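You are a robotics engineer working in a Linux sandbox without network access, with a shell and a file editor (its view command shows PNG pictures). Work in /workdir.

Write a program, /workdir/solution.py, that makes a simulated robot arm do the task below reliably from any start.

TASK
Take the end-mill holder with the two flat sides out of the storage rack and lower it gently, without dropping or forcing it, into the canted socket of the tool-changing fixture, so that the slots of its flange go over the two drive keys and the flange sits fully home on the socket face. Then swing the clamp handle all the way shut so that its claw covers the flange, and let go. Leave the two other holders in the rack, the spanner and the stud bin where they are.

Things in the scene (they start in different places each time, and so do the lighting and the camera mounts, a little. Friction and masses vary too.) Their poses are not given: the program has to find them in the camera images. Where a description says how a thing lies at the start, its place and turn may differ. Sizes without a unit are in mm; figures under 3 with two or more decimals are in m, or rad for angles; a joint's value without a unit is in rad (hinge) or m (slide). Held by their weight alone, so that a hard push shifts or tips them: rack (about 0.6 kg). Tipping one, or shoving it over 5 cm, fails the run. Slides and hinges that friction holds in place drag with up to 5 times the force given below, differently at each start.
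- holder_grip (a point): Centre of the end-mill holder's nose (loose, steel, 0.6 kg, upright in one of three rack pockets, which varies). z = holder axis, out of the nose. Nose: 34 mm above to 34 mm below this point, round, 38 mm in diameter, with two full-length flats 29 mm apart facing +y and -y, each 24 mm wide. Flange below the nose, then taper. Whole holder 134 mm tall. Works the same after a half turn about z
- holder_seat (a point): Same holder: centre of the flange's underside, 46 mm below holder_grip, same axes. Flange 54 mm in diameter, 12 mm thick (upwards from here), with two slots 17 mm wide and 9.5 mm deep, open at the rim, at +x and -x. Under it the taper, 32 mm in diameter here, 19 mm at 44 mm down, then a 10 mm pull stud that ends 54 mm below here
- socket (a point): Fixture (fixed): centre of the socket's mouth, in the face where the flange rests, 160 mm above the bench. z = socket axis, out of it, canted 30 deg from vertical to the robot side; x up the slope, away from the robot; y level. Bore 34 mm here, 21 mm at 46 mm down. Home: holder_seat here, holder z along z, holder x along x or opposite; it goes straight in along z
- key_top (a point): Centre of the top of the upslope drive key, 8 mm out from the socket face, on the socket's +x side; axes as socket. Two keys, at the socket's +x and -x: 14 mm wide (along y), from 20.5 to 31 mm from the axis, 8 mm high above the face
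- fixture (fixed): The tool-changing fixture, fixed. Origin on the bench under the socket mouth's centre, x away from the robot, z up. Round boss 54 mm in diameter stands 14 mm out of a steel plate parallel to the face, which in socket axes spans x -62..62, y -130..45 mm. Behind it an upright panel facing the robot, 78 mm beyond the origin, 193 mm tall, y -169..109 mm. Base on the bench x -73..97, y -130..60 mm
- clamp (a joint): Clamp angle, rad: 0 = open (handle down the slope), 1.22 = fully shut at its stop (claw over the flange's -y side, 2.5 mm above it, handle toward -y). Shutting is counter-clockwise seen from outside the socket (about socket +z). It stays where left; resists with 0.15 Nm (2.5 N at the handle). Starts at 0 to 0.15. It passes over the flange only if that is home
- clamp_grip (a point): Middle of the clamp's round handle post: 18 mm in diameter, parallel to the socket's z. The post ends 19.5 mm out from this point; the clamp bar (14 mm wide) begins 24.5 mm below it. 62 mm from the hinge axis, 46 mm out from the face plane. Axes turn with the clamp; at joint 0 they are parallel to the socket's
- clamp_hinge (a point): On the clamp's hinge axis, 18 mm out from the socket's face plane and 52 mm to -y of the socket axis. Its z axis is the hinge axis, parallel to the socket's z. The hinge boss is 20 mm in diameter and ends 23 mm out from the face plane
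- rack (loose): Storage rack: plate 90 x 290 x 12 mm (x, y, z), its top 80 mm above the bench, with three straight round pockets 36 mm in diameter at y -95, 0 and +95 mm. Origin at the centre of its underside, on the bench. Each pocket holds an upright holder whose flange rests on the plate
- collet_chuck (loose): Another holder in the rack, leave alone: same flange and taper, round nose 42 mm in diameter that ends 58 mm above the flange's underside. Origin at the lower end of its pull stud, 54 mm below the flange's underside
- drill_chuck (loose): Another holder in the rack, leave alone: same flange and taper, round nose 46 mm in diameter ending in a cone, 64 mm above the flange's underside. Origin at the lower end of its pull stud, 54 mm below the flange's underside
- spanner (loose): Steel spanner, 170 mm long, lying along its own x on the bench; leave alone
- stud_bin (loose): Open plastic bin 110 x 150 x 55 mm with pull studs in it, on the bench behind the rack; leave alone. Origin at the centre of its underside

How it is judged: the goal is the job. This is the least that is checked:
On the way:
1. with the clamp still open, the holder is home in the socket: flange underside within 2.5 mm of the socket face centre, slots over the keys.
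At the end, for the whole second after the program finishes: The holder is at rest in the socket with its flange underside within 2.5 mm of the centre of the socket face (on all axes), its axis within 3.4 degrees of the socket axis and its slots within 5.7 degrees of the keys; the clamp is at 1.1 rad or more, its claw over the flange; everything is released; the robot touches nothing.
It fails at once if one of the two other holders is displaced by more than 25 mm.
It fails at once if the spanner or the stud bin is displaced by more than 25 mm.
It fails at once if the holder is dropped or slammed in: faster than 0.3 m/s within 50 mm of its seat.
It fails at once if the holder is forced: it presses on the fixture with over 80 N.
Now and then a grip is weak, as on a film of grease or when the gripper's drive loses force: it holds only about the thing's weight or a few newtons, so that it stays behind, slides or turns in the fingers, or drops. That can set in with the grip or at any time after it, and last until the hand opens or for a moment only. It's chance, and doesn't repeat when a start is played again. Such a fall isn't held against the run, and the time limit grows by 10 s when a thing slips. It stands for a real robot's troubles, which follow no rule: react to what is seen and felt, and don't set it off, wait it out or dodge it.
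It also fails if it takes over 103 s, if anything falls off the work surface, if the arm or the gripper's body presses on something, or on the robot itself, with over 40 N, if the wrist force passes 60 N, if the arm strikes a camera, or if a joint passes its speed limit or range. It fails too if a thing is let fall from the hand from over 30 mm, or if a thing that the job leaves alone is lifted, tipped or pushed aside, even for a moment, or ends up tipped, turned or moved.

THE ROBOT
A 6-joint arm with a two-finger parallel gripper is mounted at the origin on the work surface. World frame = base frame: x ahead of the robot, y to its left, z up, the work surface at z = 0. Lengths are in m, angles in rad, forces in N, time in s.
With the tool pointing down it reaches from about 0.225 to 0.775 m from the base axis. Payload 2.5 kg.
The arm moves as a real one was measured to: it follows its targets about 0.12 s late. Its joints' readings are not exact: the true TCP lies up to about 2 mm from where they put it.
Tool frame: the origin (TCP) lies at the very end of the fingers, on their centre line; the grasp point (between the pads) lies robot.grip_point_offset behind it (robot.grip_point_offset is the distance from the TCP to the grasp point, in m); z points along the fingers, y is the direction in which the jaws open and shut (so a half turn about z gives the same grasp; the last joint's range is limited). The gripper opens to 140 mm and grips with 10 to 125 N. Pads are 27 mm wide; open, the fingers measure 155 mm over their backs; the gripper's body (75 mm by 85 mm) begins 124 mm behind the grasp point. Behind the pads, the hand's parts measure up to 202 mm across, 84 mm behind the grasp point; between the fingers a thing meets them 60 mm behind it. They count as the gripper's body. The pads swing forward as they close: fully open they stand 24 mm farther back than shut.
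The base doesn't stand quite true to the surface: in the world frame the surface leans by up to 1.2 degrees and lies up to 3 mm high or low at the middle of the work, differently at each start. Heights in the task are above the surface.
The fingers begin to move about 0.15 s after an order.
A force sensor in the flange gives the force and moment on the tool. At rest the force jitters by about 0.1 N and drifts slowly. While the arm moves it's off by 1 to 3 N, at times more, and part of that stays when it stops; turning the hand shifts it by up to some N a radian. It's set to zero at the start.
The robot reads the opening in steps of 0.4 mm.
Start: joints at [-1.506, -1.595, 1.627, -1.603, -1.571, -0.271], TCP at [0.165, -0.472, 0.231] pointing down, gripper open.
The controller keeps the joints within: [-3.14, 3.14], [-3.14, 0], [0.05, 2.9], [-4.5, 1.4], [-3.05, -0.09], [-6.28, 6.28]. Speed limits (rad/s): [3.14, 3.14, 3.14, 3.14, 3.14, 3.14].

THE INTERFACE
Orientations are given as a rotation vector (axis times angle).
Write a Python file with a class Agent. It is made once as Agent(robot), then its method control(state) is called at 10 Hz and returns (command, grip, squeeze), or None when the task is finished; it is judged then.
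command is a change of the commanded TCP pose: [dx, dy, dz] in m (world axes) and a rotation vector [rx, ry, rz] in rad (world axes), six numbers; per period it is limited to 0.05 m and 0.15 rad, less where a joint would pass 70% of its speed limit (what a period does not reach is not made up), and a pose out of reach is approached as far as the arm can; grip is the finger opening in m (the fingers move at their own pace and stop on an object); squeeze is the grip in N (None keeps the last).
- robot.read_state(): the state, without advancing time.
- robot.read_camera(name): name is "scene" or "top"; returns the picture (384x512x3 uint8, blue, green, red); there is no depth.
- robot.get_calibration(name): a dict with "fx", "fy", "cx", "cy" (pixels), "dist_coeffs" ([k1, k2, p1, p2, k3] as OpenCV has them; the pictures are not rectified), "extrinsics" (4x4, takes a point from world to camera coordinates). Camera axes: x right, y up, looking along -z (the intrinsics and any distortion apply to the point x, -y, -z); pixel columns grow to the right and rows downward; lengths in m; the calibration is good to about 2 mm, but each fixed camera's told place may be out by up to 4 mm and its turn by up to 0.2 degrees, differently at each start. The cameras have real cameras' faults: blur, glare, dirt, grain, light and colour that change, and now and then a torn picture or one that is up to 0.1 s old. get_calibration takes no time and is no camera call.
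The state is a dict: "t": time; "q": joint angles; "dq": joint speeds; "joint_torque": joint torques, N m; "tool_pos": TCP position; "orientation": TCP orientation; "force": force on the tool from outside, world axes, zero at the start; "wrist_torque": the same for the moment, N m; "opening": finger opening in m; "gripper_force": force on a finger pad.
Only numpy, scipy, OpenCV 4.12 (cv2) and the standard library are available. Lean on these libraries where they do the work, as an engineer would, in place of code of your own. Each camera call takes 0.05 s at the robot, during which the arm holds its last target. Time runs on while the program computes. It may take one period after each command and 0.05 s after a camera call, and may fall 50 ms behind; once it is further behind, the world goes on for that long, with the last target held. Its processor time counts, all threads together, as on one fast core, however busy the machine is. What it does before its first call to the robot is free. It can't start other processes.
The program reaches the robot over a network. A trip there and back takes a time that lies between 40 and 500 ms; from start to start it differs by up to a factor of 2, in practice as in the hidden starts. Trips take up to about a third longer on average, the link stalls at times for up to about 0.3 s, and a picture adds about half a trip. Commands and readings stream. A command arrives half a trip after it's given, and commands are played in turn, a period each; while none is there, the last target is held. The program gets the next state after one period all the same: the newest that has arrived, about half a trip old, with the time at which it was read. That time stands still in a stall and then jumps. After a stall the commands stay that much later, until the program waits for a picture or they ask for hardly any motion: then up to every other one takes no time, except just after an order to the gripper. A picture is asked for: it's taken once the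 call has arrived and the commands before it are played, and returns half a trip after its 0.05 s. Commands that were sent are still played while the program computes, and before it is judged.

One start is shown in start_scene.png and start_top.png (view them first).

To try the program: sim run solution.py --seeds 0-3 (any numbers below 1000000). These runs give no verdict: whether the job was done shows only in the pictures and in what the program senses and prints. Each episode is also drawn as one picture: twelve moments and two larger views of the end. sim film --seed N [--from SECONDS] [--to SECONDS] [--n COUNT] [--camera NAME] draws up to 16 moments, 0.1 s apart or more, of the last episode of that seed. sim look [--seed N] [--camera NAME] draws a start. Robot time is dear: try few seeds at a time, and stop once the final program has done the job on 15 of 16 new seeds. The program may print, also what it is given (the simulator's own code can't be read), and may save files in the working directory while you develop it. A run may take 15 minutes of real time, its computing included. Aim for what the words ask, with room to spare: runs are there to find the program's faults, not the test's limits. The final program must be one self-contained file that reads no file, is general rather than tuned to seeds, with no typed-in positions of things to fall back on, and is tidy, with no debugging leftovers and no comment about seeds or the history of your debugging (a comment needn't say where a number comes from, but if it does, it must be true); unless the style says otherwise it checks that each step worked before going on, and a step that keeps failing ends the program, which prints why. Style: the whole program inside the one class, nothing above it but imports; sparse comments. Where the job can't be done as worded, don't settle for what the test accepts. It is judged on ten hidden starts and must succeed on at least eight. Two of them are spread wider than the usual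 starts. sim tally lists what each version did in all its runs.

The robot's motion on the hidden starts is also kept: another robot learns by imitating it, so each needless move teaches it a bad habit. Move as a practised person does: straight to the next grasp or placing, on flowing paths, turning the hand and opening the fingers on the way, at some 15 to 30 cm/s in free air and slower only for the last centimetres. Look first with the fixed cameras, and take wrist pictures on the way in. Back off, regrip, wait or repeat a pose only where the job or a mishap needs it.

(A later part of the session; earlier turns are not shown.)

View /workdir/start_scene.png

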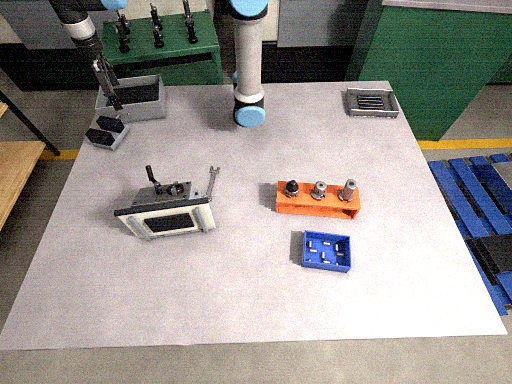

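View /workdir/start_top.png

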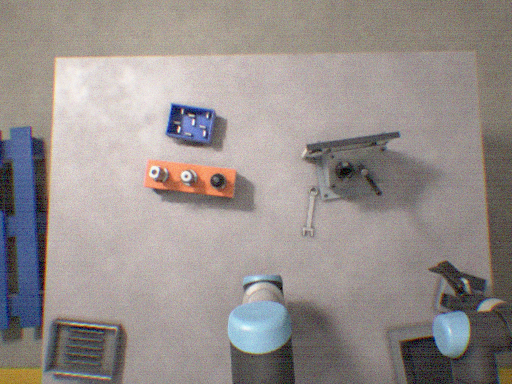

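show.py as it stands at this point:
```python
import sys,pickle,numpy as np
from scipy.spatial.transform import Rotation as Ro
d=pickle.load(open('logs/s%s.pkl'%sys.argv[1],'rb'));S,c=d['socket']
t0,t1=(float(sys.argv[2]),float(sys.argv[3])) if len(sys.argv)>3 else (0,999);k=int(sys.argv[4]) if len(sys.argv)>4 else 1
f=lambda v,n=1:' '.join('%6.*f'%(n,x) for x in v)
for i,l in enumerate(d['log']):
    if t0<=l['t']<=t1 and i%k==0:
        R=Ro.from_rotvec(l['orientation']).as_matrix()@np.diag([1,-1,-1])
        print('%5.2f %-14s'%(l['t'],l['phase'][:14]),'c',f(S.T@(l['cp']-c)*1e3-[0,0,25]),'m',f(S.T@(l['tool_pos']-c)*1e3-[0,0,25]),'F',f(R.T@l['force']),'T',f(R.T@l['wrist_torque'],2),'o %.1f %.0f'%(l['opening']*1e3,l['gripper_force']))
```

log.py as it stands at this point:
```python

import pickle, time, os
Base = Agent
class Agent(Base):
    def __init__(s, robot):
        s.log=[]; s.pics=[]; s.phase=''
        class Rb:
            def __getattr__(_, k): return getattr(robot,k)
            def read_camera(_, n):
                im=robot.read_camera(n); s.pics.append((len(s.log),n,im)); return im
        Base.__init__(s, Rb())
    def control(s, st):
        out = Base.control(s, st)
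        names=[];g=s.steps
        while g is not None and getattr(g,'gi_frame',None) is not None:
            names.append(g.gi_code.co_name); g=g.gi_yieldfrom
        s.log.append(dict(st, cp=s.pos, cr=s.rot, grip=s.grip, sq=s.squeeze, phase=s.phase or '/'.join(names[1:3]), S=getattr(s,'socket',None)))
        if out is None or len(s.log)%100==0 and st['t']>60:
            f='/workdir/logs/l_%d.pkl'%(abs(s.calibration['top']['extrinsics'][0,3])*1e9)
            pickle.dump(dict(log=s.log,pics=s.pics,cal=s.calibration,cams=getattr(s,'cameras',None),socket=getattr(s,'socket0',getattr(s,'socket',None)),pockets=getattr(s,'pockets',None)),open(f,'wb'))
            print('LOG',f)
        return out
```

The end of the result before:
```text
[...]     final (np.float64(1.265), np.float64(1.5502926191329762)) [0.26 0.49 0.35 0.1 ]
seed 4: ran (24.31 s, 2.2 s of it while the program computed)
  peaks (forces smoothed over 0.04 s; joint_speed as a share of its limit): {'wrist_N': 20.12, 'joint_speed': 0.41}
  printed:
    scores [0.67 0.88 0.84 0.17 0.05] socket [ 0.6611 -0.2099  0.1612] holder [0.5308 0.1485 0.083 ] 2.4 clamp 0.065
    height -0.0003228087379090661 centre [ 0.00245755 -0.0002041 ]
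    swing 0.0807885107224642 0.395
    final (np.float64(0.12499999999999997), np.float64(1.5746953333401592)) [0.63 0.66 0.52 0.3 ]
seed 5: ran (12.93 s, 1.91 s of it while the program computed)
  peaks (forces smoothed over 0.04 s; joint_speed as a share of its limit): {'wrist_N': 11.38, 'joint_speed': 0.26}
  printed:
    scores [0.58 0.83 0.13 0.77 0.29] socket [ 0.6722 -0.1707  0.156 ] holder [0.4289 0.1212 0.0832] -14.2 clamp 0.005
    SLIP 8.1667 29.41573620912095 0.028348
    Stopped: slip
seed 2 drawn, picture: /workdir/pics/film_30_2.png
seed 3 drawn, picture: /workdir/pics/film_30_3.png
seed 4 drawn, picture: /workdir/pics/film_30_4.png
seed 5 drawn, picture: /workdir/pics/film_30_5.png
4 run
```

```bash
cd /workdir; sed -i "s|'/'.join(names\[1:3\])|'/'.join(n[:6] for n in names[1:3])|" log.py; python3 show.py 5 7.4 13 | head -32; python3 show.py 2 11 26
```

```bash
cd /workdir; python3 show.py 3 13 26 2;  python3 show.py 4 13 22 2
```

```text
 7.49 pick/wait      c -263.4  262.9   63.6 m -261.8  262.9   66.7 F    0.4   -0.3    0.2 T  -0.04  -0.02   0.01 o 56.0 0
 7.59 pick/wait      c -263.4  262.9   63.6 m -263.1  262.9   64.4 F    0.4   -1.3   -0.3 T  -0.09  -0.03   0.02 o 56.0 0
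 7.68 pick/wait      c -263.4  262.9   63.6 m -263.4  262.9   63.8 F    0.0   -1.4   -0.2 T  -0.09  -0.04   0.03 o 48.1 0
 7.78 carry/until    c -262.0  262.9   66.1 m -263.0  262.9   63.8 F   -0.1    0.4    3.3 T   0.40  -0.11   0.05 o 28.3 44
 7.87 carry/until    c -259.5  262.9   70.5 m -263.0  263.0   63.7 F    0.0   -1.0    4.2 T   0.10   0.04   0.04 o 28.3 44
 7.97 carry/until    c -256.1  262.9   76.4 m -263.0  262.9   63.7 F    0.3   -1.4    3.9 T  -0.02  -0.04   0.02 o 28.3 47
 8.08 carry/until    c -252.7  262.9   82.3 m -263.0  262.9   63.7 F    0.5   -0.4    1.0 T   0.31  -0.16   0.02 o 28.3 38
 8.17 brake          c -251.3  262.9   84.6 m -263.1  262.9   63.8 F    0.3   -0.2   -2.2 T   0.33  -0.16   0.02 o 28.3 29
 8.26 brake          c -250.8  262.9   85.6 m -262.7  262.9   65.2 F   -0.1    0.5   -2.8 T   0.35  -0.06   0.02 o 28.3 28
 8.38 wait/until     c -250.8  262.9   85.6 m -260.0  262.9   69.8 F    0.4   -0.5   -3.3 T   0.21  -0.07   0.01 o 28.3 24
 8.47 wait/until     c -250.8  262.9   85.6 m -257.2  262.9   74.6 F    0.2   -0.0   -1.7 T   0.16  -0.04   0.00 o 28.3 20
 8.59 wait/until     c -250.8  262.9   85.6 m -253.6  262.9   80.8 F   -0.2   -0.4   -1.9 T   0.00  -0.04   0.01 o 28.0 28
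 8.67 wait/until     c -250.8  262.9   85.6 m -252.1  262.9   83.2 F    0.5   -0.7   -1.9 T  -0.00  -0.03   0.02 o 28.0 28
 8.79 wait/until     c -250.8  262.9   85.6 m -251.1  262.9   85.1 F    0.1   -1.2   -1.9 T   0.02  -0.03   0.02 o 28.0 28
 8.88 wait/until     c -250.8  262.9   85.6 m -250.9  262.9   85.4 F    0.1   -1.1   -1.8 T   0.07  -0.06   0.02 o 28.0 28
 8.99 wait/until     c -250.8  262.9   85.6 m -250.9  262.9   85.5 F    0.5   -1.2   -2.0 T   0.13  -0.13   0.02 o 28.0 28
 9.09 wait/until     c -250.8  262.9   85.6 m -250.9  262.9   85.5 F    0.3   -1.0   -2.3 T   0.14  -0.13   0.02 o 28.0 28
 9.15 wait/until     c -250.8  262.9   85.6 m -250.9  262.9   85.5 F    0.3   -1.1   -2.1 T   0.15  -0.14   0.02 o 28.0 28
 9.28 wait/until     c -250.8  262.9   85.6 m -250.9  262.9   85.5 F    0.4   -1.0   -2.3 T   0.15  -0.13   0.02 o 28.0 28
 9.28 wait/until     c -250.8  262.9   85.6 m -250.9  262.9   85.5 F    0.4   -1.0   -2.3 T   0.15  -0.13   0.02 o 28.0 28
 9.48 wait/until     c -250.8  262.9   85.6 m -250.9  262.9   85.5 F    0.3   -1.1   -2.0 T   0.15  -0.13   0.02 o 28.0 28
 9.59 wait/until     c -250.8  262.9   85.6 m -250.9  262.9   85.5 F    0.5   -1.0   -2.0 T   0.15  -0.13   0.02 o 28.0 28
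 9.68 wait/until     c -250.8  262.9   85.6 m -250.9  262.9   85.5 F    0.5   -1.0   -2.2 T   0.15  -0.13   0.02 o 28.0 28
 9.78 wait/until     c -250.8  262.9   85.6 m -250.9  262.9   85.5 F    0.5   -1.0   -2.2 T   0.15  -0.13   0.02 o 28.0 28
 9.89                c -250.8  262.9   85.6 m -250.9  262.9   85.5 F    0.3   -1.0   -2.0 T   0.15  -0.13   0.01 o 28.0 28
11.04 carry/until    c   32.4  164.2  139.8 m   58.7  296.8  116.7 F   -1.0    1.8   -6.6 T  -0.01   0.63  -0.00 o 28.3 44
11.08 carry/until    c   28.2  142.7  143.5 m   56.6  285.7  118.6 F   -1.3    0.9   -5.8 T  -0.03   0.69  -0.01 o 28.3 44
11.24 carry/until    c   24.2  122.4  146.9 m   48.1  243.7  125.9 F   -2.1    0.9   -5.9 T  -0.03   1.04  -0.00 o 28.3 44
11.33 carry/until    c   20.4  103.2  150.2 m   43.2  219.6  130.0 F   -3.8    0.4   -6.8 T  -0.07   1.27   0.00 o 28.3 44
11.42 carry/until    c   16.7   84.8  153.4 m   39.0  198.7  133.6 F   -1.8    1.4   -5.7 T  -0.10   1.43  -0.00 o 28.3 44
11.53 carry/until    c   13.2   67.0  156.5 m   33.3  171.2  138.3 F   -2.9    1.2   -6.1 T  -0.09   1.63   0.00 o 28.3 44
11.64 carry/until    c    9.8   49.6  159.1 m   28.5  147.5  142.3 F   -3.8    0.7   -6.3 T  -0.07   1.78  -0.00 o 28.3 44
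11.71 carry/until    c    6.3   31.9  158.8 m   25.7  133.7  144.6 F   -3.2    1.6   -5.4 T  -0.08   1.86   0.00 o 28.3 44
11.83 carry/until    c    3.0   15.0  152.3 m   20.7  109.1  148.7 F   -3.2    0.6   -5.4 T  -0.07   1.98   0.00 o 28.3 44
11.89 carry/until    c    0.8    4.1  138.2 m   18.5   98.1  150.6 F   -3.5    0.6   -5.4 T  -0.07   2.02  -0.00 o 28.3 44
12.04 carry/until    c    0.0    0.1  118.5 m   13.1   71.0  155.1 F   -3.8    1.5   -5.5 T  -0.06   2.12   0.00 o 28.3 44
12.13 carry/until    c    0.0    0.0  100.7 m   10.0   54.9  157.4 F   -3.8    1.7   -5.9 T  -0.04   2.16  -0.00 o 28.3 44
12.18 carry/until    c    0.0    0.0   85.7 m    8.3   46.1  158.0 F   -3.0    1.8   -5.0 T  -0.04   2.19   0.01 o 28.3 44
12.33 carry/until    c    0.0    0.0   73.6 m    3.7   20.7  152.5 F   -3.1    0.5   -3.7 T  -0.28   2.20   0.01 o 28.3 44
12.40 carry/until    c    0.0    0.0   64.5 m    2.0   11.8  145.5 F   -4.1    0.4   -3.2 T  -0.34   2.28   0.00 o 28.3 44
12.53 carry/until    c    0.0    0.0   58.0 m   -0.0    1.9  123.7 F   -4.3   -0.3   -5.4 T  -0.28   2.23   0.00 o 28.3 44
12.61 lower          c    1.0    0.0   53.0 m   -0.5    0.3  110.3 F   -3.8   -0.3   -5.8 T  -0.14   2.20   0.01 o 28.3 44
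12.73 lower          c    1.0    0.0   48.2 m   -0.8   -0.1   90.3 F   -2.9    1.1   -6.1 T  -0.05   2.19   0.01 o 28.3 44
12.81 lower          c    1.0    0.0   43.9 m   -0.9   -0.0   80.3 F   -3.5    1.1   -4.7 T  -0.06   2.18   0.00 o 28.3 44
12.93 lower          c    0.9   -0.0   40.0 m   -1.0    0.1   67.2 F   -3.8    0.7   -5.5 T  -0.05   2.19   0.00 o 28.3 44
13.04 lower          c   -0.1    0.0   36.5 m   -0.8    0.2   59.3 F   -4.0    1.3   -5.7 T  -0.04   2.23   0.01 o 28.3 44
13.11 lower          c   -1.1    0.0   33.3 m   -0.4    0.1   55.5 F   -3.2    0.8   -5.2 T  -0.05   2.16   0.00 o 28.3 44
13.23 lower          c   -2.1    0.0   30.5 m    0.1    0.1   49.3 F   -4.0    1.2   -5.2 T  -0.05   2.18  -0.00 o 28.3 44
13.33 lower          c   -3.1    0.0   28.0 m    0.1    0.2   44.7 F   -3.8    0.9   -5.4 T  -0.04   2.18   0.00 o 28.3 44
13.43 lower          c   -4.0    0.0   25.7 m   -0.1    0.2   40.7 F   -4.1    0.6   -5.1 T  -0.05   2.14   0.00 o 28.3 44
13.53 lower          c   -4.0    0.0   23.6 m   -0.7    0.2   37.1 F   -4.0    1.4   -4.9 T  -0.06   2.17   0.00 o 28.3 44
13.62 lower          c   -4.0    0.0   21.7 m   -1.5    0.2   34.3 F   -3.2    1.0   -5.3 T  -0.05   2.18   0.01 o 28.3 44
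13.73 lower          c   -3.0   -1.0   20.1 m   -2.5    0.1   31.0 F   -1.8    0.3   -4.6 T  -0.35   1.35   0.00 o 28.3 44
13.83 lower          c   -2.0   -1.6   18.6 m   -2.9   -0.0   28.6 F    1.7   -0.3   -3.5 T  -0.45   0.13   0.01 o 28.3 44
13.93 lower          c   -1.0   -1.4   17.1 m   -3.2   -0.1   26.7 F    4.2    0.0   -2.6 T  -0.53  -0.87   0.01 o 28.3 45
14.03 lower          c    0.0   -1.3   15.8 m   -3.1   -0.1   24.6 F    5.1   -0.6   -1.9 T  -0.60  -1.40   0.01 o 28.3 45
14.11 lower          c    1.0   -1.2   14.6 m   -3.1   -0.2   23.2 F    6.1   -0.1   -1.8 T  -0.59  -1.52   0.01 o 28.3 45
14.24 lower          c    1.3   -0.8   13.4 m   -2.4   -0.7   20.8 F    4.0    1.6   -2.5 T   0.12  -0.96   0.01 o 28.3 45
14.32 lower          c    1.5   -0.9   12.4 m   -2.0   -1.1   19.4 F    3.0    2.2   -2.8 T   0.05  -0.44  -0.01 o 28.3 45
14.43 lower          c    1.6   -1.1   11.3 m   -1.3   -1.3   17.6 F    0.3    0.9   -3.7 T  -0.06   0.47   0.01 o 28.3 45
14.53 lower          c    1.6   -1.2   10.4 m   -0.7   -1.2   16.1 F   -1.8    1.1   -4.3 T  -0.06   1.19   0.01 o 28.3 44
14.63 lower          c    1.8   -1.2    9.5 m   -0.1   -1.1   14.6 F   -2.9    1.3   -4.6 T  -0.07   1.93   0.01 o 28.3 44
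14.72 lower          c    1.9   -1.2    8.7 m    0.2   -0.8   13.4 F   -3.6    1.0   -5.3 T  -0.03   2.14   0.00 o 28.3 44
14.82 lower          c    2.0   -1.2    7.9 m    0.4   -0.7   12.3 F   -4.3    0.9   -5.2 T  -0.04   2.17  -0.00 o 28.3 44
14.88 lower          c    2.2   -1.2    7.2 m    0.5   -0.8   11.6 F   -4.2    1.0   -5.2 T  -0.04   2.18  -0.00 o 28.3 44
14.99 lower          c    2.5   -1.2    6.5 m    0.6   -0.9   10.5 F   -4.1    1.1   -4.8 T  -0.06   2.16  -0.00 o 28.3 44
15.12 lower          c    2.8   -1.2    5.9 m    0.8   -1.0    9.3 F   -4.2    1.3   -4.6 T  -0.06   2.16  -0.01 o 28.3 44
15.24 lower          c    3.1   -1.2    5.4 m    0.9   -1.0    8.3 F   -4.1    1.2   -4.7 T  -0.05   2.16  -0.00 o 28.3 44
15.31 lower          c    3.3   -1.2    4.9 m    1.0   -1.0    7.8 F   -3.9    1.3   -5.0 T  -0.05   2.17  -0.01 o 28.3 44
15.39 lower          c    3.5   -1.2    4.4 m    1.1   -1.0    7.2 F   -3.7    1.3   -4.7 T  -0.05   2.19   0.01 o 28.3 44
15.53 lower          c    3.6   -1.2    4.0 m    1.5   -1.0    6.3 F   -3.8    1.3   -4.5 T  -0.06   2.18  -0.00 o 28.3 44
15.63 lower          c    3.8   -1.2    3.6 m    1.8   -1.0    5.6 F   -4.0    1.5   -4.5 T  -0.06   2.18  -0.00 o 28.3 44
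15.73 lower          c    3.9   -1.2    3.3 m    2.0   -1.0    5.0 F   -3.6    1.1   -4.5 T  -0.05   2.18  -0.00 o 28.3 44
15.80 lower          c    4.0   -1.2    3.0 m    2.2   -1.0    4.7 F   -3.9    1.5   -4.7 T  -0.05   2.18  -0.01 o 28.3 44
15.88 lower          c    4.1   -1.2    2.7 m    2.3   -1.0    4.3 F   -4.0    1.6   -4.8 T  -0.07   2.18  -0.00 o 28.3 44
16.02 lower          c    4.2   -1.2    2.4 m    2.6   -1.0    3.7 F   -3.6    1.0   -4.2 T  -0.06   2.18   0.00 o 28.3 44
16.12 lower          c    4.2   -1.2    2.1 m    2.8   -1.0    3.3 F   -4.0    1.4   -4.6 T  -0.06   2.18  -0.01 o 28.3 44
16.23 lower          c    4.3   -1.2    1.8 m    2.9   -1.0    2.9 F   -3.5    1.0   -4.7 T  -0.06   2.18   0.01 o 28.3 44
16.31 lower          c    4.3   -1.2    1.5 m    3.0   -1.0    2.6 F   -3.6    1.2   -4.6 T  -0.06   2.18   0.00 o 28.3 44
16.43 lower          c    4.3   -1.2    1.2 m    3.1   -1.0    2.2 F   -3.7    1.2   -5.1 T  -0.05   2.18  -0.00 o 28.3 44
16.51 lower          c    4.3   -1.2    0.9 m    3.1   -1.0    2.0 F   -3.5    1.1   -5.1 T  -0.05   2.18   0.01 o 28.3 44
16.62 lower          c    4.3   -1.2    0.6 m    3.2   -1.0    1.6 F   -4.0    1.4   -5.0 T  -0.05   2.18   0.00 o 28.3 44
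16.72 lower          c    4.3   -1.2    0.3 m    3.3   -1.0    1.4 F   -3.7    1.1   -5.1 T  -0.05   2.18   0.01 o 28.3 44
16.79 lower          c    4.3   -1.2   -0.0 m    3.3   -1.0    1.2 F   -3.8    0.8   -5.2 T  -0.05   2.18  -0.00 o 28.3 44
16.79 lower          c    4.3   -1.2   -0.3 m    3.3   -1.0    1.2 F   -3.8    0.8   -5.2 T  -0.05   2.18  -0.00 o 28.3 44
17.03 lower          c    4.3   -1.2   -0.6 m    3.3   -1.0    0.4 F   -4.0    0.7   -5.7 T  -0.04   2.18   0.00 o 28.3 44
17.12 lower          c    4.3   -1.2   -0.9 m    3.4   -1.0    0.2 F   -4.5    1.5   -1.6 T   0.01   2.33  -0.01 o 28.3 45
17.19 lower          c    4.3   -1.2    0.2 m    3.6   -1.1    0.2 F   -5.4    1.5    2.1 T   0.09   2.51  -0.01 o 28.3 45
17.33 release/wait   c    4.3   -1.2    0.2 m    3.9   -1.2    0.0 F   -8.0    2.8   12.0 T   0.43   3.27  -0.00 o 28.3 46
17.43 release/wait   c    4.3   -1.2    0.2 m    4.0   -1.3   -0.0 F  -11.5    4.0   21.4 T   0.95   4.42   0.00 o 28.3 47
17.53 release/wait   c    4.3   -1.2    0.2 m    4.2   -1.3   -0.1 F  -15.5    5.8   32.4 T   1.57   5.85   0.02 o 28.3 48
17.62 release/wait   c    4.3   -1.2    0.2 m    4.3   -1.3   -0.1 F  -17.1    6.2   36.4 T   1.78   6.46   0.02 o 28.3 49
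17.74 release/wait   c    4.3   -1.2    0.2 m    4.0   -1.3    0.1 F   -6.8    1.0    7.8 T  -0.00   3.05   0.01 o 28.3 46
17.81 release/wait   c    4.3   -1.2    0.2 m    3.9   -1.3    0.1 F   -5.6    0.9    4.8 T  -0.18   2.58   0.00 o 28.3 45
17.92 shut_clamp/gli c    4.3   -1.2    2.4 m    4.3   -1.2    0.2 F   -0.6    0.7    0.8 T  -0.04   0.98  -0.00 o 45.9 0
18.03 shut_clamp/gli c    4.3   -1.2    8.8 m    4.3   -1.2    0.2 F   -0.6    0.9    0.7 T  -0.03   0.98  -0.00 o 45.9 0
18.12 shut_clamp/gli c    4.3   -1.2   19.6 m    4.3   -1.2    0.2 F   -0.4    0.9    0.5 T  -0.03   0.98  -0.01 o 45.9 0
18.24 shut_clamp/gli c    4.3   -1.2   34.7 m    4.3   -1.2    0.2 F   -0.4    1.2    0.6 T  -0.04   0.98   0.00 o 45.9 0
18.33 shut_clamp/gli c    3.5   -2.3   53.3 m    4.3   -1.2    0.3 F   -0.6    1.0    0.2 T  -0.04   0.99   0.00 o 45.9 0
18.44 shut_clamp/gli c   -1.3   -9.2   68.3 m    4.2   -1.1    2.3 F   -0.3    1.2    0.6 T  -0.05   0.99  -0.00 o 45.9 0
18.52 shut_clamp/gli c  -10.5  -22.4   77.1 m    4.1   -1.1    6.3 F   -0.8    1.7   -1.4 T  -0.03   0.99  -0.00 o 45.9 0
18.61 shut_clamp/gli c  -22.0  -38.8   79.6 m    4.2   -1.2   13.4 F   -0.7    0.9   -0.4 T  -0.03   0.98  -0.00 o 45.9 0
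18.74 shut_clamp/gli c  -33.2  -54.9   78.3 m    4.2   -1.4   30.7 F    0.1    2.6   -0.6 T  -0.02   0.97   0.00 o 45.9 0
18.81 shut_clamp/gli c  -43.6  -69.6   72.2 m    3.9   -2.1   41.9 F    0.6    2.0    0.5 T   0.06   0.93  -0.00 o 45.9 0
18.93 shut_clamp/gli c  -50.0  -78.8   60.2 m    0.6   -7.3   60.7 F    0.4    2.4    0.6 T   0.14   0.88   0.00 o 45.9 0
18.97 shut_clamp/gli c  -51.9  -81.5   45.0 m   -2.0  -10.9   66.1 F    0.0    2.7    0.5 T   0.10   0.90  -0.01 o 45.9 0
18.97 shut_clamp/gli c  -51.9  -81.5   32.0 m   -2.0  -10.9   66.1 F    0.0    2.7    0.5 T   0.10   0.90  -0.01 o 45.9 0
19.23 shut_clamp/gli c  -51.9  -81.5   22.0 m  -28.7  -48.9   78.0 F   -0.2    0.7    1.3 T   0.21   0.97   0.01 o 45.9 0
19.34 shut_clamp/gli c  -51.9  -81.5   14.8 m  -39.7  -64.8   73.0 F   -0.9    0.8    1.8 T   0.25   1.02   0.02 o 45.9 0
19.44 shut_clamp/gli c  -51.9  -81.5   10.4 m  -47.0  -75.4   63.1 F   -1.0    1.6    0.6 T   0.28   1.04   0.01 o 45.9 0
19.52 shut_clamp/gli c  -51.9  -81.5    9.0 m  -50.2  -79.7   51.9 F   -1.2    1.0    0.7 T   0.34   0.98   0.01 o 45.9 0
19.62 shut_clamp/wai c  -51.9  -81.5    9.0 m  -51.5  -81.3   39.5 F   -1.1    1.2    0.8 T   0.37   0.92   0.01 o 45.9 0
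19.72 shut_clamp/wai c  -51.9  -81.5    9.0 m  -51.8  -81.6   28.0 F   -0.4    0.7    0.5 T   0.40   0.90   0.01 o 45.9 0
19.82 shut_clamp/wai c  -51.9  -81.5    9.0 m  -51.9  -81.5   18.6 F    0.0    1.6    0.4 T   0.41   0.90   0.01 o 45.9 0
19.94 shut_clamp/wai c  -51.9  -81.5    9.0 m  -51.9  -81.5   12.3 F    0.3    2.2    0.1 T   0.39   0.89   0.02 o 45.9 0
20.01 shut_clamp/wai c  -51.9  -81.5    9.0 m  -51.9  -81.4   10.4 F   -0.5    1.4    0.3 T   0.41   0.89   0.00 o 45.9 0
20.12 shut_clamp/wai c  -51.9  -81.5    9.0 m  -51.9  -81.4    9.2 F   -0.6    1.6    0.4 T   0.40   0.88  -0.00 o 43.6 0
20.23 shut_clamp/wai c  -51.9  -81.5    9.0 m  -51.9  -81.5    9.0 F   -0.6    2.0    0.5 T   0.41   0.88   0.00 o 19.4 0
20.32 shut_clamp/swi c  -51.1  -82.8    9.0 m  -51.8  -81.5    9.1 F   -1.1    2.7    4.1 T   0.83   1.05  -0.01 o 17.2 18
20.43 shut_clamp/swi c  -49.6  -85.5    9.0 m  -51.8  -81.5    9.1 F   -1.1    2.7    4.2 T   0.85   1.05  -0.00 o 17.2 18
20.53 shut_clamp/swi c  -47.0  -89.4    9.0 m  -51.8  -81.5    9.1 F   -1.1    2.8    4.0 T   0.86   1.05  -0.01 o 17.2 18
20.64 shut_clamp/swi c  -43.5  -93.8    9.0 m  -51.8  -81.5    9.1 F   -1.2    2.6    4.0 T   0.85   1.05  -0.00 o 17.2 18
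20.73 shut_clamp/swi c  -39.7  -97.8    9.0 m  -51.8  -81.6    9.1 F   -1.8    4.7    5.6 T   1.44   1.12  -0.04 o 17.2 18
20.82 shut_clamp/swi c  -35.5 -101.5    9.0 m  -51.4  -82.3    9.1 F   -2.0    5.6    7.9 T   1.70   1.28  -0.07 o 17.2 18
20.93 shut_clamp/swi c  -31.0 -104.8    9.0 m  -50.1  -84.6    9.1 F   -1.3    5.9    7.1 T   1.80   1.35  -0.06 o 17.2 18
21.03 shut_clamp/swi c  -26.2 -107.7    9.0 m  -48.0  -88.0    9.1 F   -1.0    6.8    7.1 T   1.94   1.37  -0.05 o 17.2 18
21.10 shut_clamp/swi c  -21.2 -110.1    9.0 m  -46.1  -90.6    9.0 F   -1.0    6.7    6.8 T   2.03   1.31  -0.04 o 17.2 18
21.23 shut_clamp/swi c  -16.0 -112.1    9.0 m  -41.7  -95.7    9.0 F   -1.6    8.0    7.3 T   2.21   1.11  -0.03 o 17.2 18
21.33 shut_clamp/swi c  -10.6 -113.6    9.0 m  -37.4  -99.9    9.0 F   -0.4    7.1    6.9 T   2.35   0.90  -0.01 o 17.2 18
21.44 shut_clamp/swi c   -6.5 -114.4    9.0 m  -32.7 -103.6    8.9 F   -0.7    6.8    5.5 T   2.45   0.68  -0.01 o 17.2 18
21.48 shut_clamp/swi c   -3.7 -114.8    9.0 m  -30.8 -104.8    8.9 F   -0.1    7.0    5.3 T   2.49   0.58  -0.01 o 17.2 18
21.61 shut_clamp/swi c   -1.7 -115.0    9.0 m  -24.9 -108.3    8.9 F    0.1    7.6    4.7 T   2.59   0.29  -0.01 o 17.2 18
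21.72 shut_clamp/swi c   -0.2 -115.1    9.0 m  -19.4 -110.7    8.9 F    0.5    7.3    5.5 T   2.64   0.06  -0.00 o 17.2 18
21.83 shut_clamp/swi c    0.7 -115.1    9.0 m  -13.3 -112.7    8.8 F    1.2    6.4    2.6 T   2.68  -0.25   0.00 o 17.2 18
21.93 shut_clamp/swi c    1.4 -115.1    9.0 m   -8.9 -113.7    8.8 F    2.3    6.7    3.3 T   2.71  -0.53   0.01 o 17.2 18
22.02 shut_clamp/swi c    1.9 -115.1    9.0 m   -5.8 -114.2    8.8 F    2.6    6.6    3.9 T   2.71  -0.73   0.02 o 17.2 18
22.13 shut_clamp/swi c    2.4 -115.2    9.0 m   -3.2 -114.5    8.8 F    3.9    6.8    4.2 T   2.71  -0.88   0.03 o 17.2 18
22.23 shut_clamp/swi c    2.9 -115.2    9.0 m   -1.6 -114.7    8.7 F    4.2    6.9    3.1 T   2.71  -0.97   0.03 o 17.2 18
22.32 shut_clamp/swi c    3.4 -115.2    9.0 m   -0.4 -114.7    8.7 F    3.9    6.9    3.5 T   2.71  -1.03   0.03 o 17.2 18
22.43 shut_clamp/swi c    3.9 -115.2    9.0 m    0.5 -114.7    8.8 F    3.7    7.3    3.8 T   2.70  -1.14   0.02 o 17.2 18
22.53 shut_clamp/swi c    4.4 -115.2    9.0 m    1.1 -114.8    8.8 F    4.0    7.4    3.6 T   2.71  -1.18   0.02 o 17.2 18
22.63 shut_clamp/swi c    4.9 -115.1    9.0 m    1.6 -114.8    8.8 F    4.3    7.4    3.9 T   2.71  -1.20   0.02 o 17.2 18
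22.73 shut_clamp/swi c    5.4 -115.1    9.0 m    2.1 -114.8    8.7 F    4.6    7.2    4.3 T   2.71  -1.22   0.02 o 17.2 18
22.83 shut_clamp/swi c    5.9 -115.1    9.0 m    2.6 -114.8    8.7 F    4.8    7.8    4.0 T   2.70  -1.25   0.03 o 17.2 18
22.93 shut_clamp/swi c    6.4 -115.1    9.0 m    3.0 -114.8    8.7 F    5.2    9.1    5.5 T   3.34  -1.39  -0.01 o 17.2 18
23.00 shut_clamp/swi c    3.1 -115.2    9.0 m    3.1 -114.8    8.7 F    5.9   12.1    9.2 T   4.27  -1.67  -0.07 o 17.2 18
23.12 shut_clamp/rel c    3.1 -115.2    9.0 m    3.2 -114.8    8.6 F    7.1   16.8   14.2 T   5.79  -2.12  -0.18 o 17.2 18
23.23 shut_clamp/rel c    3.1 -115.2    9.0 m    3.4 -114.8    8.6 F    8.9   20.3   17.3 T   7.03  -2.68  -0.25 o 17.2 19
23.32 shut_clamp/rel c    3.1 -115.2    9.0 m    3.5 -114.8    8.5 F   10.3   24.2   20.9 T   8.20  -3.07  -0.23 o 17.2 19
23.43 shut_clamp/rel c    3.1 -115.2    9.0 m    3.6 -114.8    8.5 F   11.2   25.7   23.1 T   8.73  -3.41  -0.22 o 17.2 19
23.54 shut_clamp/rel c    3.1 -115.2    9.0 m    3.0 -114.7    8.7 F    6.7    9.5    6.6 T   3.52  -1.78   0.12 o 17.2 18
23.62 shut_clamp/rel c    3.1 -115.2    9.0 m    2.8 -114.7    8.8 F    1.4    4.1   -0.5 T   1.65  -0.10   0.06 o 17.9 4
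23.72 shut_clamp/gli c    3.1 -115.2   11.0 m    3.1 -115.2    9.0 F    1.0    2.4    1.1 T   0.95   0.04   0.02 o 35.8 0
23.82 shut_clamp/gli c    3.1 -115.2   17.0 m    3.1 -115.2    9.0 F    0.9    2.5    1.0 T   0.95   0.04   0.02 o 36.2 0
23.93 shut_clamp/gli c    3.1 -115.2   27.0 m    3.1 -115.2    9.0 F    0.9    2.4    1.1 T   0.95   0.03   0.02 o 36.2 0
24.01 shut_clamp/gli c    3.1 -115.2   41.0 m    3.1 -115.2    9.0 F    1.1    2.4    1.0 T   0.95   0.04   0.02 o 36.2 0
24.12 shut_clamp/gli c    3.1 -115.2   55.7 m    3.0 -115.1    9.1 F    1.2    1.9    0.7 T   0.96   0.03   0.02 o 36.2 0
24.22 shut_clamp/gli c    3.1 -115.2   67.7 m    3.0 -115.1   10.2 F    1.3    1.7    0.4 T   0.97   0.04   0.03 o 36.2 0
24.33 shut_clamp/gli c    3.1 -115.2   77.0 m    2.9 -115.1   15.3 F    0.7    2.1    0.3 T   0.96   0.03   0.02 o 36.2 0
24.41 shut_clamp/gli c    3.1 -115.2   83.7 m    2.9 -115.1   21.2 F    0.7    2.5   -0.2 T   0.97   0.03   0.02 o 36.2 0
24.53 shut_clamp/gli c    3.1 -115.2   87.7 m    3.0 -115.3   35.9 F    0.5    1.8    1.0 T   0.96   0.03   0.02 o 36.2 0
24.62 shut_clamp/gli c    3.1 -115.2   89.0 m    3.1 -115.4   48.7 F    0.7    1.9    0.3 T   0.95   0.03   0.02 o 36.2 0
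24.74                c    3.1 -115.2   89.0 m    3.2 -115.4   63.6 F    1.2    2.6    0.5 T   0.95   0.04   0.03 o 36.2 0
```

```text
13.19 lower          c   -4.0   -0.0   25.7 m    0.1    0.2   43.3 F   -4.9   -0.2   -6.0 T  -0.03   2.17  -0.00 o 28.3 44
13.43 lower          c   -4.0    0.0   21.7 m   -1.3    0.2   34.9 F   -4.9   -0.2   -5.1 T  -0.03   2.16  -0.01 o 28.3 44
13.62 lower          c   -3.0    0.2   18.6 m   -3.2    0.3   29.3 F   -4.3   -0.3   -6.2 T  -0.02   1.83  -0.00 o 28.3 44
13.82 lower          c   -1.0    0.2   15.8 m   -3.7    0.2   25.0 F    1.3   -0.4   -3.2 T  -0.00  -0.15  -0.01 o 28.3 45
14.01 lower          c    0.2    0.2   13.4 m   -3.5    0.2   21.5 F    2.7    0.1   -2.7 T  -0.00  -0.77  -0.00 o 28.3 45
14.22 lower          c    0.5    0.3   11.3 m   -2.5    0.4   18.2 F    0.2    0.2   -3.6 T  -0.04   0.19  -0.00 o 28.3 45
14.42 lower          c    0.7    0.4    9.5 m   -1.3    0.5   15.1 F   -3.6   -0.5   -5.2 T  -0.02   1.69  -0.01 o 28.3 44
14.62 lower          c    1.0    0.4    7.9 m   -0.6    0.5   12.5 F   -5.4   -0.1   -5.6 T  -0.02   2.11  -0.01 o 28.3 44
14.82 lower          c    1.5    0.4    6.5 m   -0.3    0.5   10.5 F   -5.1   -0.0   -5.4 T  -0.02   2.11  -0.01 o 28.3 44
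14.93 lower          c    2.0    0.4    5.4 m   -0.2    0.6    9.5 F   -5.1   -0.1   -5.3 T  -0.02   2.08  -0.00 o 28.3 44
15.19 lower          c    2.4    0.4    4.4 m    0.1    0.7    7.3 F   -4.5   -0.2   -5.6 T  -0.02   2.09  -0.00 o 28.3 44
15.42 lower          c    2.7    0.4    3.6 m    0.4    0.7    6.5 F   -4.8   -0.1   -5.4 T  -0.03   2.15  -0.00 o 28.3 44
15.57 lower          c    3.0    0.4    3.0 m    0.7    0.7    5.7 F   -4.9   -0.4   -5.7 T  -0.02   2.17  -0.01 o 28.3 44
15.82 lower          c    3.1    0.4    2.4 m    1.4    0.7    4.3 F   -4.1   -0.6   -5.7 T  -0.02   2.15  -0.01 o 28.3 44
16.03 lower          c    3.3    0.4    1.8 m    1.7    0.7    3.4 F   -4.8   -0.4   -5.6 T  -0.03   2.17  -0.01 o 28.3 44
16.23 lower          c    3.3    0.4    1.2 m    1.9    0.7    2.6 F   -4.4   -0.5   -5.4 T  -0.03   2.17  -0.00 o 28.3 44
16.43 lower          c    3.3    0.4    0.6 m    2.1    0.7    2.1 F   -5.1   -0.5   -5.4 T  -0.03   2.16  -0.01 o 28.3 44
16.62 lower          c    3.3    0.4    1.7 m    2.5    0.5    1.7 F   -6.2    0.6    1.5 T   0.14   2.46  -0.01 o 28.3 45
16.83 release/wait   c    3.3    0.4    1.7 m    2.8    0.3    1.6 F  -10.5    3.8   15.3 T   1.23   3.76   0.00 o 28.3 47
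17.02 release/wait   c    3.3    0.4    1.7 m    3.0    0.2    1.5 F  -15.6    8.2   30.8 T   2.74   5.53   0.01 o 28.3 48
17.22 release/wait   c    3.3    0.4    1.7 m    2.9    0.2    1.6 F  -13.2    5.9   21.9 T   1.91   4.84   0.02 o 28.3 47
17.43 shut_clamp/gli c    3.3    0.4    4.0 m    3.3    0.4    1.7 F   -1.9    0.3    0.6 T  -0.00   1.01  -0.00 o 44.8 0
17.62 shut_clamp/gli c    3.3    0.4   21.3 m    3.3    0.4    1.8 F   -2.0    0.1    0.3 T  -0.00   1.02  -0.00 o 45.9 0
17.79 shut_clamp/gli c    2.4   -0.9   55.3 m    3.3    0.4    1.7 F   -1.9    0.5    0.4 T  -0.01   1.02  -0.00 o 45.9 0
18.00 shut_clamp/gli c  -11.7  -21.4   78.3 m    3.2    0.4    2.1 F   -1.6    0.3   -0.1 T  -0.00   1.03  -0.00 o 45.9 0
18.20 shut_clamp/gli c  -33.6  -53.3   78.9 m    3.1    0.5   10.5 F   -1.1   -0.8   -1.1 T  -0.01   1.03  -0.01 o 45.9 0
18.43 shut_clamp/gli c  -50.5  -77.9   60.7 m    2.9   -0.1   39.4 F   -1.9    0.3   -0.5 T   0.00   1.02  -0.00 o 45.9 0
18.62 shut_clamp/gli c  -52.5  -80.7   32.2 m   -3.6  -10.3   68.6 F   -0.2    1.3   -0.5 T   0.15   0.95  -0.00 o 45.9 0
18.82 shut_clamp/gli c  -52.5  -80.7   14.8 m  -23.7  -39.5   79.2 F   -1.8    0.1    0.8 T   0.24   0.99   0.00 o 45.9 0
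19.01 shut_clamp/gli c  -52.5  -80.7    9.0 m  -42.3  -66.5   71.5 F   -2.2    0.3    1.0 T   0.33   1.03   0.00 o 45.9 0
19.23 shut_clamp/wai c  -52.5  -80.7    9.0 m  -51.9  -80.1   44.2 F   -3.2    0.1    0.6 T   0.43   0.97   0.00 o 45.9 0
19.43 shut_clamp/wai c  -52.5  -80.7    9.0 m  -52.5  -80.7   21.3 F   -1.8    0.4    0.2 T   0.46   0.91   0.00 o 45.9 0
19.63 shut_clamp/wai c  -52.5  -80.7    9.0 m  -52.6  -80.6   10.8 F   -1.7    0.3   -0.2 T   0.46   0.92   0.00 o 45.9 0
19.78 shut_clamp/wai c  -52.5  -80.7    9.0 m  -52.5  -80.7    9.1 F   -1.6    0.2    0.1 T   0.46   0.90   0.00 o 39.9 0
20.02 shut_clamp/swi c  -50.1  -84.7    9.0 m  -52.8  -80.4    9.0 F   -2.6    8.4    9.1 T   2.98   1.47   0.05 o 17.2 18
20.22 shut_clamp/swi c  -44.0  -92.9    9.0 m  -52.8  -80.4    9.0 F   -2.8    8.5    9.1 T   2.98   1.47   0.05 o 17.2 18
20.40 shut_clamp/swi c  -35.8 -100.5    9.0 m  -52.7  -80.5    9.0 F   -3.1   11.5   11.4 T   3.83   1.50   0.00 o 17.2 18
20.62 shut_clamp/swi c  -26.5 -106.5    9.0 m  -50.1  -85.0    9.0 F   -4.0   11.6    9.7 T   3.91   1.41  -0.01 o 17.2 18
20.81 shut_clamp/swi c  -16.2 -110.8    9.0 m  -44.7  -92.2    9.0 F   -2.7   12.1   10.6 T   4.13   1.05   0.00 o 17.2 18
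21.02 shut_clamp/swi c   -6.9 -112.9    9.0 m  -35.9 -100.4    9.0 F   -0.5   13.0   11.1 T   4.28   0.22   0.01 o 17.2 18
21.20 shut_clamp/swi c   -2.4 -113.4    9.0 m  -27.7 -105.7    9.0 F    2.2   11.7   10.7 T   4.35  -0.47   0.00 o 17.2 18
21.43 shut_clamp/swi c   -0.2 -113.5    9.0 m  -16.2 -110.5    9.0 F    4.2   13.0   12.3 T   4.39  -1.37  -0.01 o 17.2 18
21.62 shut_clamp/swi c    1.0 -113.6    9.0 m   -7.6 -112.4    9.1 F    6.3   12.3   14.0 T   4.37  -2.28  -0.01 o 17.2 18
21.77 shut_clamp/swi c    2.0 -113.6    9.0 m   -4.1 -112.9    9.1 F    7.3   11.8   14.2 T   4.32  -2.60  -0.01 o 17.2 18
22.03 shut_clamp/swi c    3.0 -113.6    9.0 m   -0.8 -113.1    9.1 F    7.9   12.2   13.7 T   4.24  -2.79  -0.02 o 17.2 18
22.20 shut_clamp/swi c    4.0 -113.6    9.0 m    0.2 -113.1    9.1 F    8.0   12.2   14.2 T   4.22  -2.87  -0.03 o 17.2 18
22.43 shut_clamp/swi c    4.9 -113.5    9.0 m    1.3 -113.1    9.1 F    8.5   12.1   14.5 T   4.19  -2.99  -0.03 o 17.2 18
22.62 shut_clamp/swi c    5.9 -113.5    9.0 m    2.1 -113.2    9.1 F    9.2   14.7   16.2 T   5.02  -3.28  -0.09 o 17.2 18
22.83 shut_clamp/rel c    2.3 -113.6    9.0 m    2.4 -113.2    9.0 F   11.7   20.8   21.1 T   7.00  -4.02  -0.27 o 17.2 19
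23.03 shut_clamp/rel c    2.3 -113.6    9.0 m    2.6 -113.1    8.9 F   14.7   26.4   26.2 T   9.06  -5.16  -0.28 o 17.2 20
23.18 shut_clamp/rel c    2.3 -113.6    9.0 m    2.6 -113.1    8.9 F   15.7   26.5   27.4 T   9.17  -5.36  -0.23 o 17.2 20
23.38 shut_clamp/rel c    2.3 -113.6    9.0 m    2.1 -113.3    9.1 F   -2.3    1.3   -0.6 T   1.01   0.09   0.01 o 21.3 0
23.61 shut_clamp/gli c    2.3 -113.6   17.0 m    2.3 -113.6    9.0 F   -1.6    2.1   -0.6 T   1.04   0.03   0.02 o 36.2 0
23.81 shut_clamp/gli c    2.3 -113.6   41.0 m    2.3 -113.6    9.0 F   -1.3    2.2   -0.4 T   1.04   0.03   0.02 o 36.2 0
24.00 shut_clamp/gli c    2.3 -113.6   67.7 m    2.2 -113.5    9.3 F   -1.4    2.0   -0.7 T   1.03   0.03   0.01 o 36.2 0
24.20 shut_clamp/gli c    2.3 -113.6   83.7 m    2.1 -113.5   17.0 F   -1.2    1.9   -0.8 T   1.03   0.03   0.02 o 36.2 0
24.39 shut_clamp/gli c    2.3 -113.6   89.0 m    2.2 -113.6   38.2 F   -1.4    1.8   -0.9 T   1.02   0.03   0.01 o 36.2 0
13.07 lower          c   -0.0    0.1   13.4 m   -3.4    0.1   22.6 F    6.7   -0.6   -4.0 T  -0.02  -1.04   0.01 o 28.7 44
13.28 lower          c    0.9    0.0   11.3 m   -3.1    0.1   19.4 F    7.7   -0.7   -3.2 T  -0.10  -1.31   0.01 o 28.7 43
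13.46 lower          c    1.1   -0.0    9.5 m   -2.2    0.2   16.6 F    4.6   -0.9   -4.7 T  -0.13  -0.21   0.01 o 28.7 43
13.68 lower          c    1.2   -0.2    7.9 m   -0.9    0.2   13.5 F    0.4   -0.4   -5.7 T  -0.15   1.38   0.01 o 28.7 43
13.87 lower          c    1.7   -0.2    6.5 m   -0.2    0.2   11.2 F   -1.0   -1.1   -7.0 T  -0.09   1.94   0.01 o 28.7 43
14.07 lower          c    2.2   -0.2    5.4 m    0.0    0.1    9.2 F   -0.3   -0.9   -6.6 T  -0.10   1.93   0.02 o 28.7 43
14.28 lower          c    2.6   -0.2    4.4 m    0.2   -0.0    7.5 F   -0.8   -0.7   -6.5 T  -0.09   1.88   0.01 o 28.7 43
14.47 lower          c    2.9   -0.2    3.6 m    0.6   -0.2    6.2 F   -0.8   -1.8   -6.2 T  -0.36   2.04   0.04 o 28.7 42
14.68 lower          c    3.1   -0.2    3.0 m    1.1   -0.2    4.9 F   -1.0   -1.5   -6.4 T  -0.41   2.06   0.04 o 28.7 42
14.88 lower          c    3.3   -0.2    2.4 m    1.5   -0.2    4.0 F   -1.2   -2.0   -6.5 T  -0.44   2.07   0.04 o 28.7 42
15.08 lower          c    3.4   -0.2    1.8 m    1.8   -0.2    3.1 F   -1.1   -2.7   -6.3 T  -0.46   2.07   0.04 o 28.7 42
15.28 lower          c    3.5   -0.2    1.2 m    2.0   -0.2    2.4 F   -1.0   -2.7   -6.4 T  -0.45   2.06   0.05 o 28.7 42
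15.47 lower          c    3.5   -0.2    0.6 m    2.2   -0.2    1.8 F   -1.2   -2.1   -6.3 T  -0.42   2.06   0.04 o 28.7 42
15.67 lower          c    3.5   -0.2   -0.0 m    2.4   -0.2    1.2 F   -0.9   -2.2   -6.4 T  -0.44   2.05   0.04 o 28.7 42
15.88 lower          c    3.5   -0.2   -0.6 m    2.4   -0.2    0.6 F   -1.0   -2.6   -5.7 T  -0.45   2.05   0.04 o 28.7 42
16.07 lower          c    3.5   -0.2   -1.2 m    2.4   -0.2    0.0 F   -1.3   -2.3   -6.0 T  -0.45   2.05   0.05 o 28.7 42
16.24 lower          c    3.5   -0.2   -0.3 m    2.6   -0.3   -0.3 F   -2.6   -1.1   -1.3 T  -0.18   2.30   0.01 o 28.7 43
16.48 release/wait   c    3.5   -0.2   -0.3 m    3.1   -0.4   -0.5 F   -3.4   -0.1    6.5 T   0.14   2.56  -0.00 o 28.7 44
16.66 release/wait   c    3.5   -0.2   -0.3 m    3.4   -0.4   -0.6 F   -5.6    2.0   14.1 T   0.67   3.28   0.01 o 28.7 44
16.87 release/wait   c    3.5   -0.2   -0.3 m    3.3   -0.5   -0.4 F   -1.3   -1.4    1.3 T  -0.35   1.90   0.04 o 28.7 43
17.08 shut_clamp/gli c    3.5   -0.2    1.8 m    3.5   -0.3   -0.3 F    1.9   -0.7   -0.7 T  -0.01   0.89   0.01 o 45.9 0
17.27 shut_clamp/gli c    3.5   -0.2   18.6 m    3.5   -0.2   -0.3 F    1.8   -1.0   -0.4 T  -0.02   0.89   0.01 o 45.9 0
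17.44 shut_clamp/gli c    2.8   -1.1   51.7 m    3.5   -0.2   -0.3 F    1.8   -0.7   -0.6 T  -0.02   0.89   0.02 o 45.9 0
17.65 shut_clamp/gli c  -10.9  -19.3   76.2 m    3.4   -0.2    0.8 F    2.3   -0.9   -1.4 T  -0.01   0.87   0.02 o 45.9 0
17.87 shut_clamp/gli c  -36.2  -53.1   77.8 m    3.3   -0.2   14.2 F    2.2   -0.8   -1.8 T  -0.02   0.88   0.02 o 45.9 0
18.06 shut_clamp/gli c  -52.7  -75.0   59.1 m    3.0   -0.9   41.8 F    3.2   -0.5   -0.7 T   0.07   0.80   0.01 o 45.9 0
18.27 shut_clamp/gli c  -54.3  -77.1   31.4 m   -6.9  -14.7   71.1 F    2.3   -0.5   -0.8 T   0.17   0.77   0.01 o 45.9 0
18.45 shut_clamp/gli c  -54.3  -77.1   14.6 m  -27.9  -42.6   78.0 F    2.0   -1.0    0.8 T   0.16   0.88   0.02 o 45.9 0
18.67 shut_clamp/gli c  -54.3  -77.1    9.0 m  -48.9  -70.5   64.1 F    1.7   -0.9    0.0 T   0.22   0.94   0.03 o 45.9 0
18.87 shut_clamp/wai c  -54.3  -77.1    9.0 m  -54.1  -76.9   37.7 F    2.7   -2.0   -0.8 T   0.32   0.80   0.03 o 45.9 0
19.07 shut_clamp/wai c  -54.3  -77.1    9.0 m  -54.4  -77.1   17.8 F    2.7   -1.3   -1.2 T   0.34   0.79   0.03 o 45.9 0
19.27 shut_clamp/wai c  -54.3  -77.1    9.0 m  -54.4  -77.1    9.9 F    2.7   -1.4   -1.2 T   0.34   0.78   0.03 o 45.9 0
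19.45 shut_clamp/wai c  -54.3  -77.1    9.0 m  -54.3  -77.1    9.0 F    2.5   -1.5   -0.7 T   0.34   0.79   0.03 o 23.5 0
19.68 shut_clamp/swi c  -52.3  -81.3    9.0 m  -54.2  -77.4    9.2 F    2.4   -2.9   -0.1 T  -0.21   0.92  -0.01 o 17.2 18
19.85 shut_clamp/swi c  -46.7  -89.9    9.0 m  -54.2  -77.4    9.2 F    2.4   -3.0   -0.2 T  -0.21   0.93  -0.00 o 17.2 18
20.07 shut_clamp/swi c  -53.9  -78.0    9.0 m  -54.0  -78.1    9.1 F    0.2    3.9    7.0 T   2.08   1.64  -0.15 o 17.2 19
20.25 shut_clamp/rel c  -53.9  -78.0    9.0 m  -51.7  -83.0    9.1 F   -0.5    3.7    6.7 T   2.02   1.93  -0.19 o 17.2 19
20.48 shut_clamp/rel c  -53.9  -78.0    9.0 m  -45.9  -91.5    9.2 F   -1.4   -2.2    3.8 T   0.72   2.16  -0.23 o 17.2 19
20.68 shut_clamp/rel c  -53.9  -78.0    9.0 m  -53.6  -80.1    9.1 F    3.5   -1.3   -0.7 T   0.63   0.53   0.03 o 23.1 0
20.88 shut_clamp/gli c  -53.9  -78.0   17.0 m  -53.9  -78.1    9.0 F    2.7   -2.4   -0.7 T   0.47   0.71   0.03 o 36.2 0
21.05 shut_clamp/gli c  -53.9  -78.0   41.0 m  -53.9  -78.0    9.0 F    2.6   -2.4   -0.6 T   0.47   0.71   0.03 o 36.2 0
21.26 shut_clamp/gli c  -53.9  -78.0   67.7 m  -54.0  -78.0   10.2 F    2.7   -2.0   -1.2 T   0.46   0.70   0.04 o 36.2 0
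21.48 shut_clamp/gli c  -53.9  -78.0   83.7 m  -54.0  -78.0   24.6 F    3.0   -1.6   -1.3 T   0.47   0.69   0.04 o 36.2 0
21.67 shut_clamp/gli c  -53.9  -78.0   89.0 m  -53.9  -78.2   48.7 F    3.3   -1.8   -1.0 T   0.48   0.68   0.03 o 36.2 0
```

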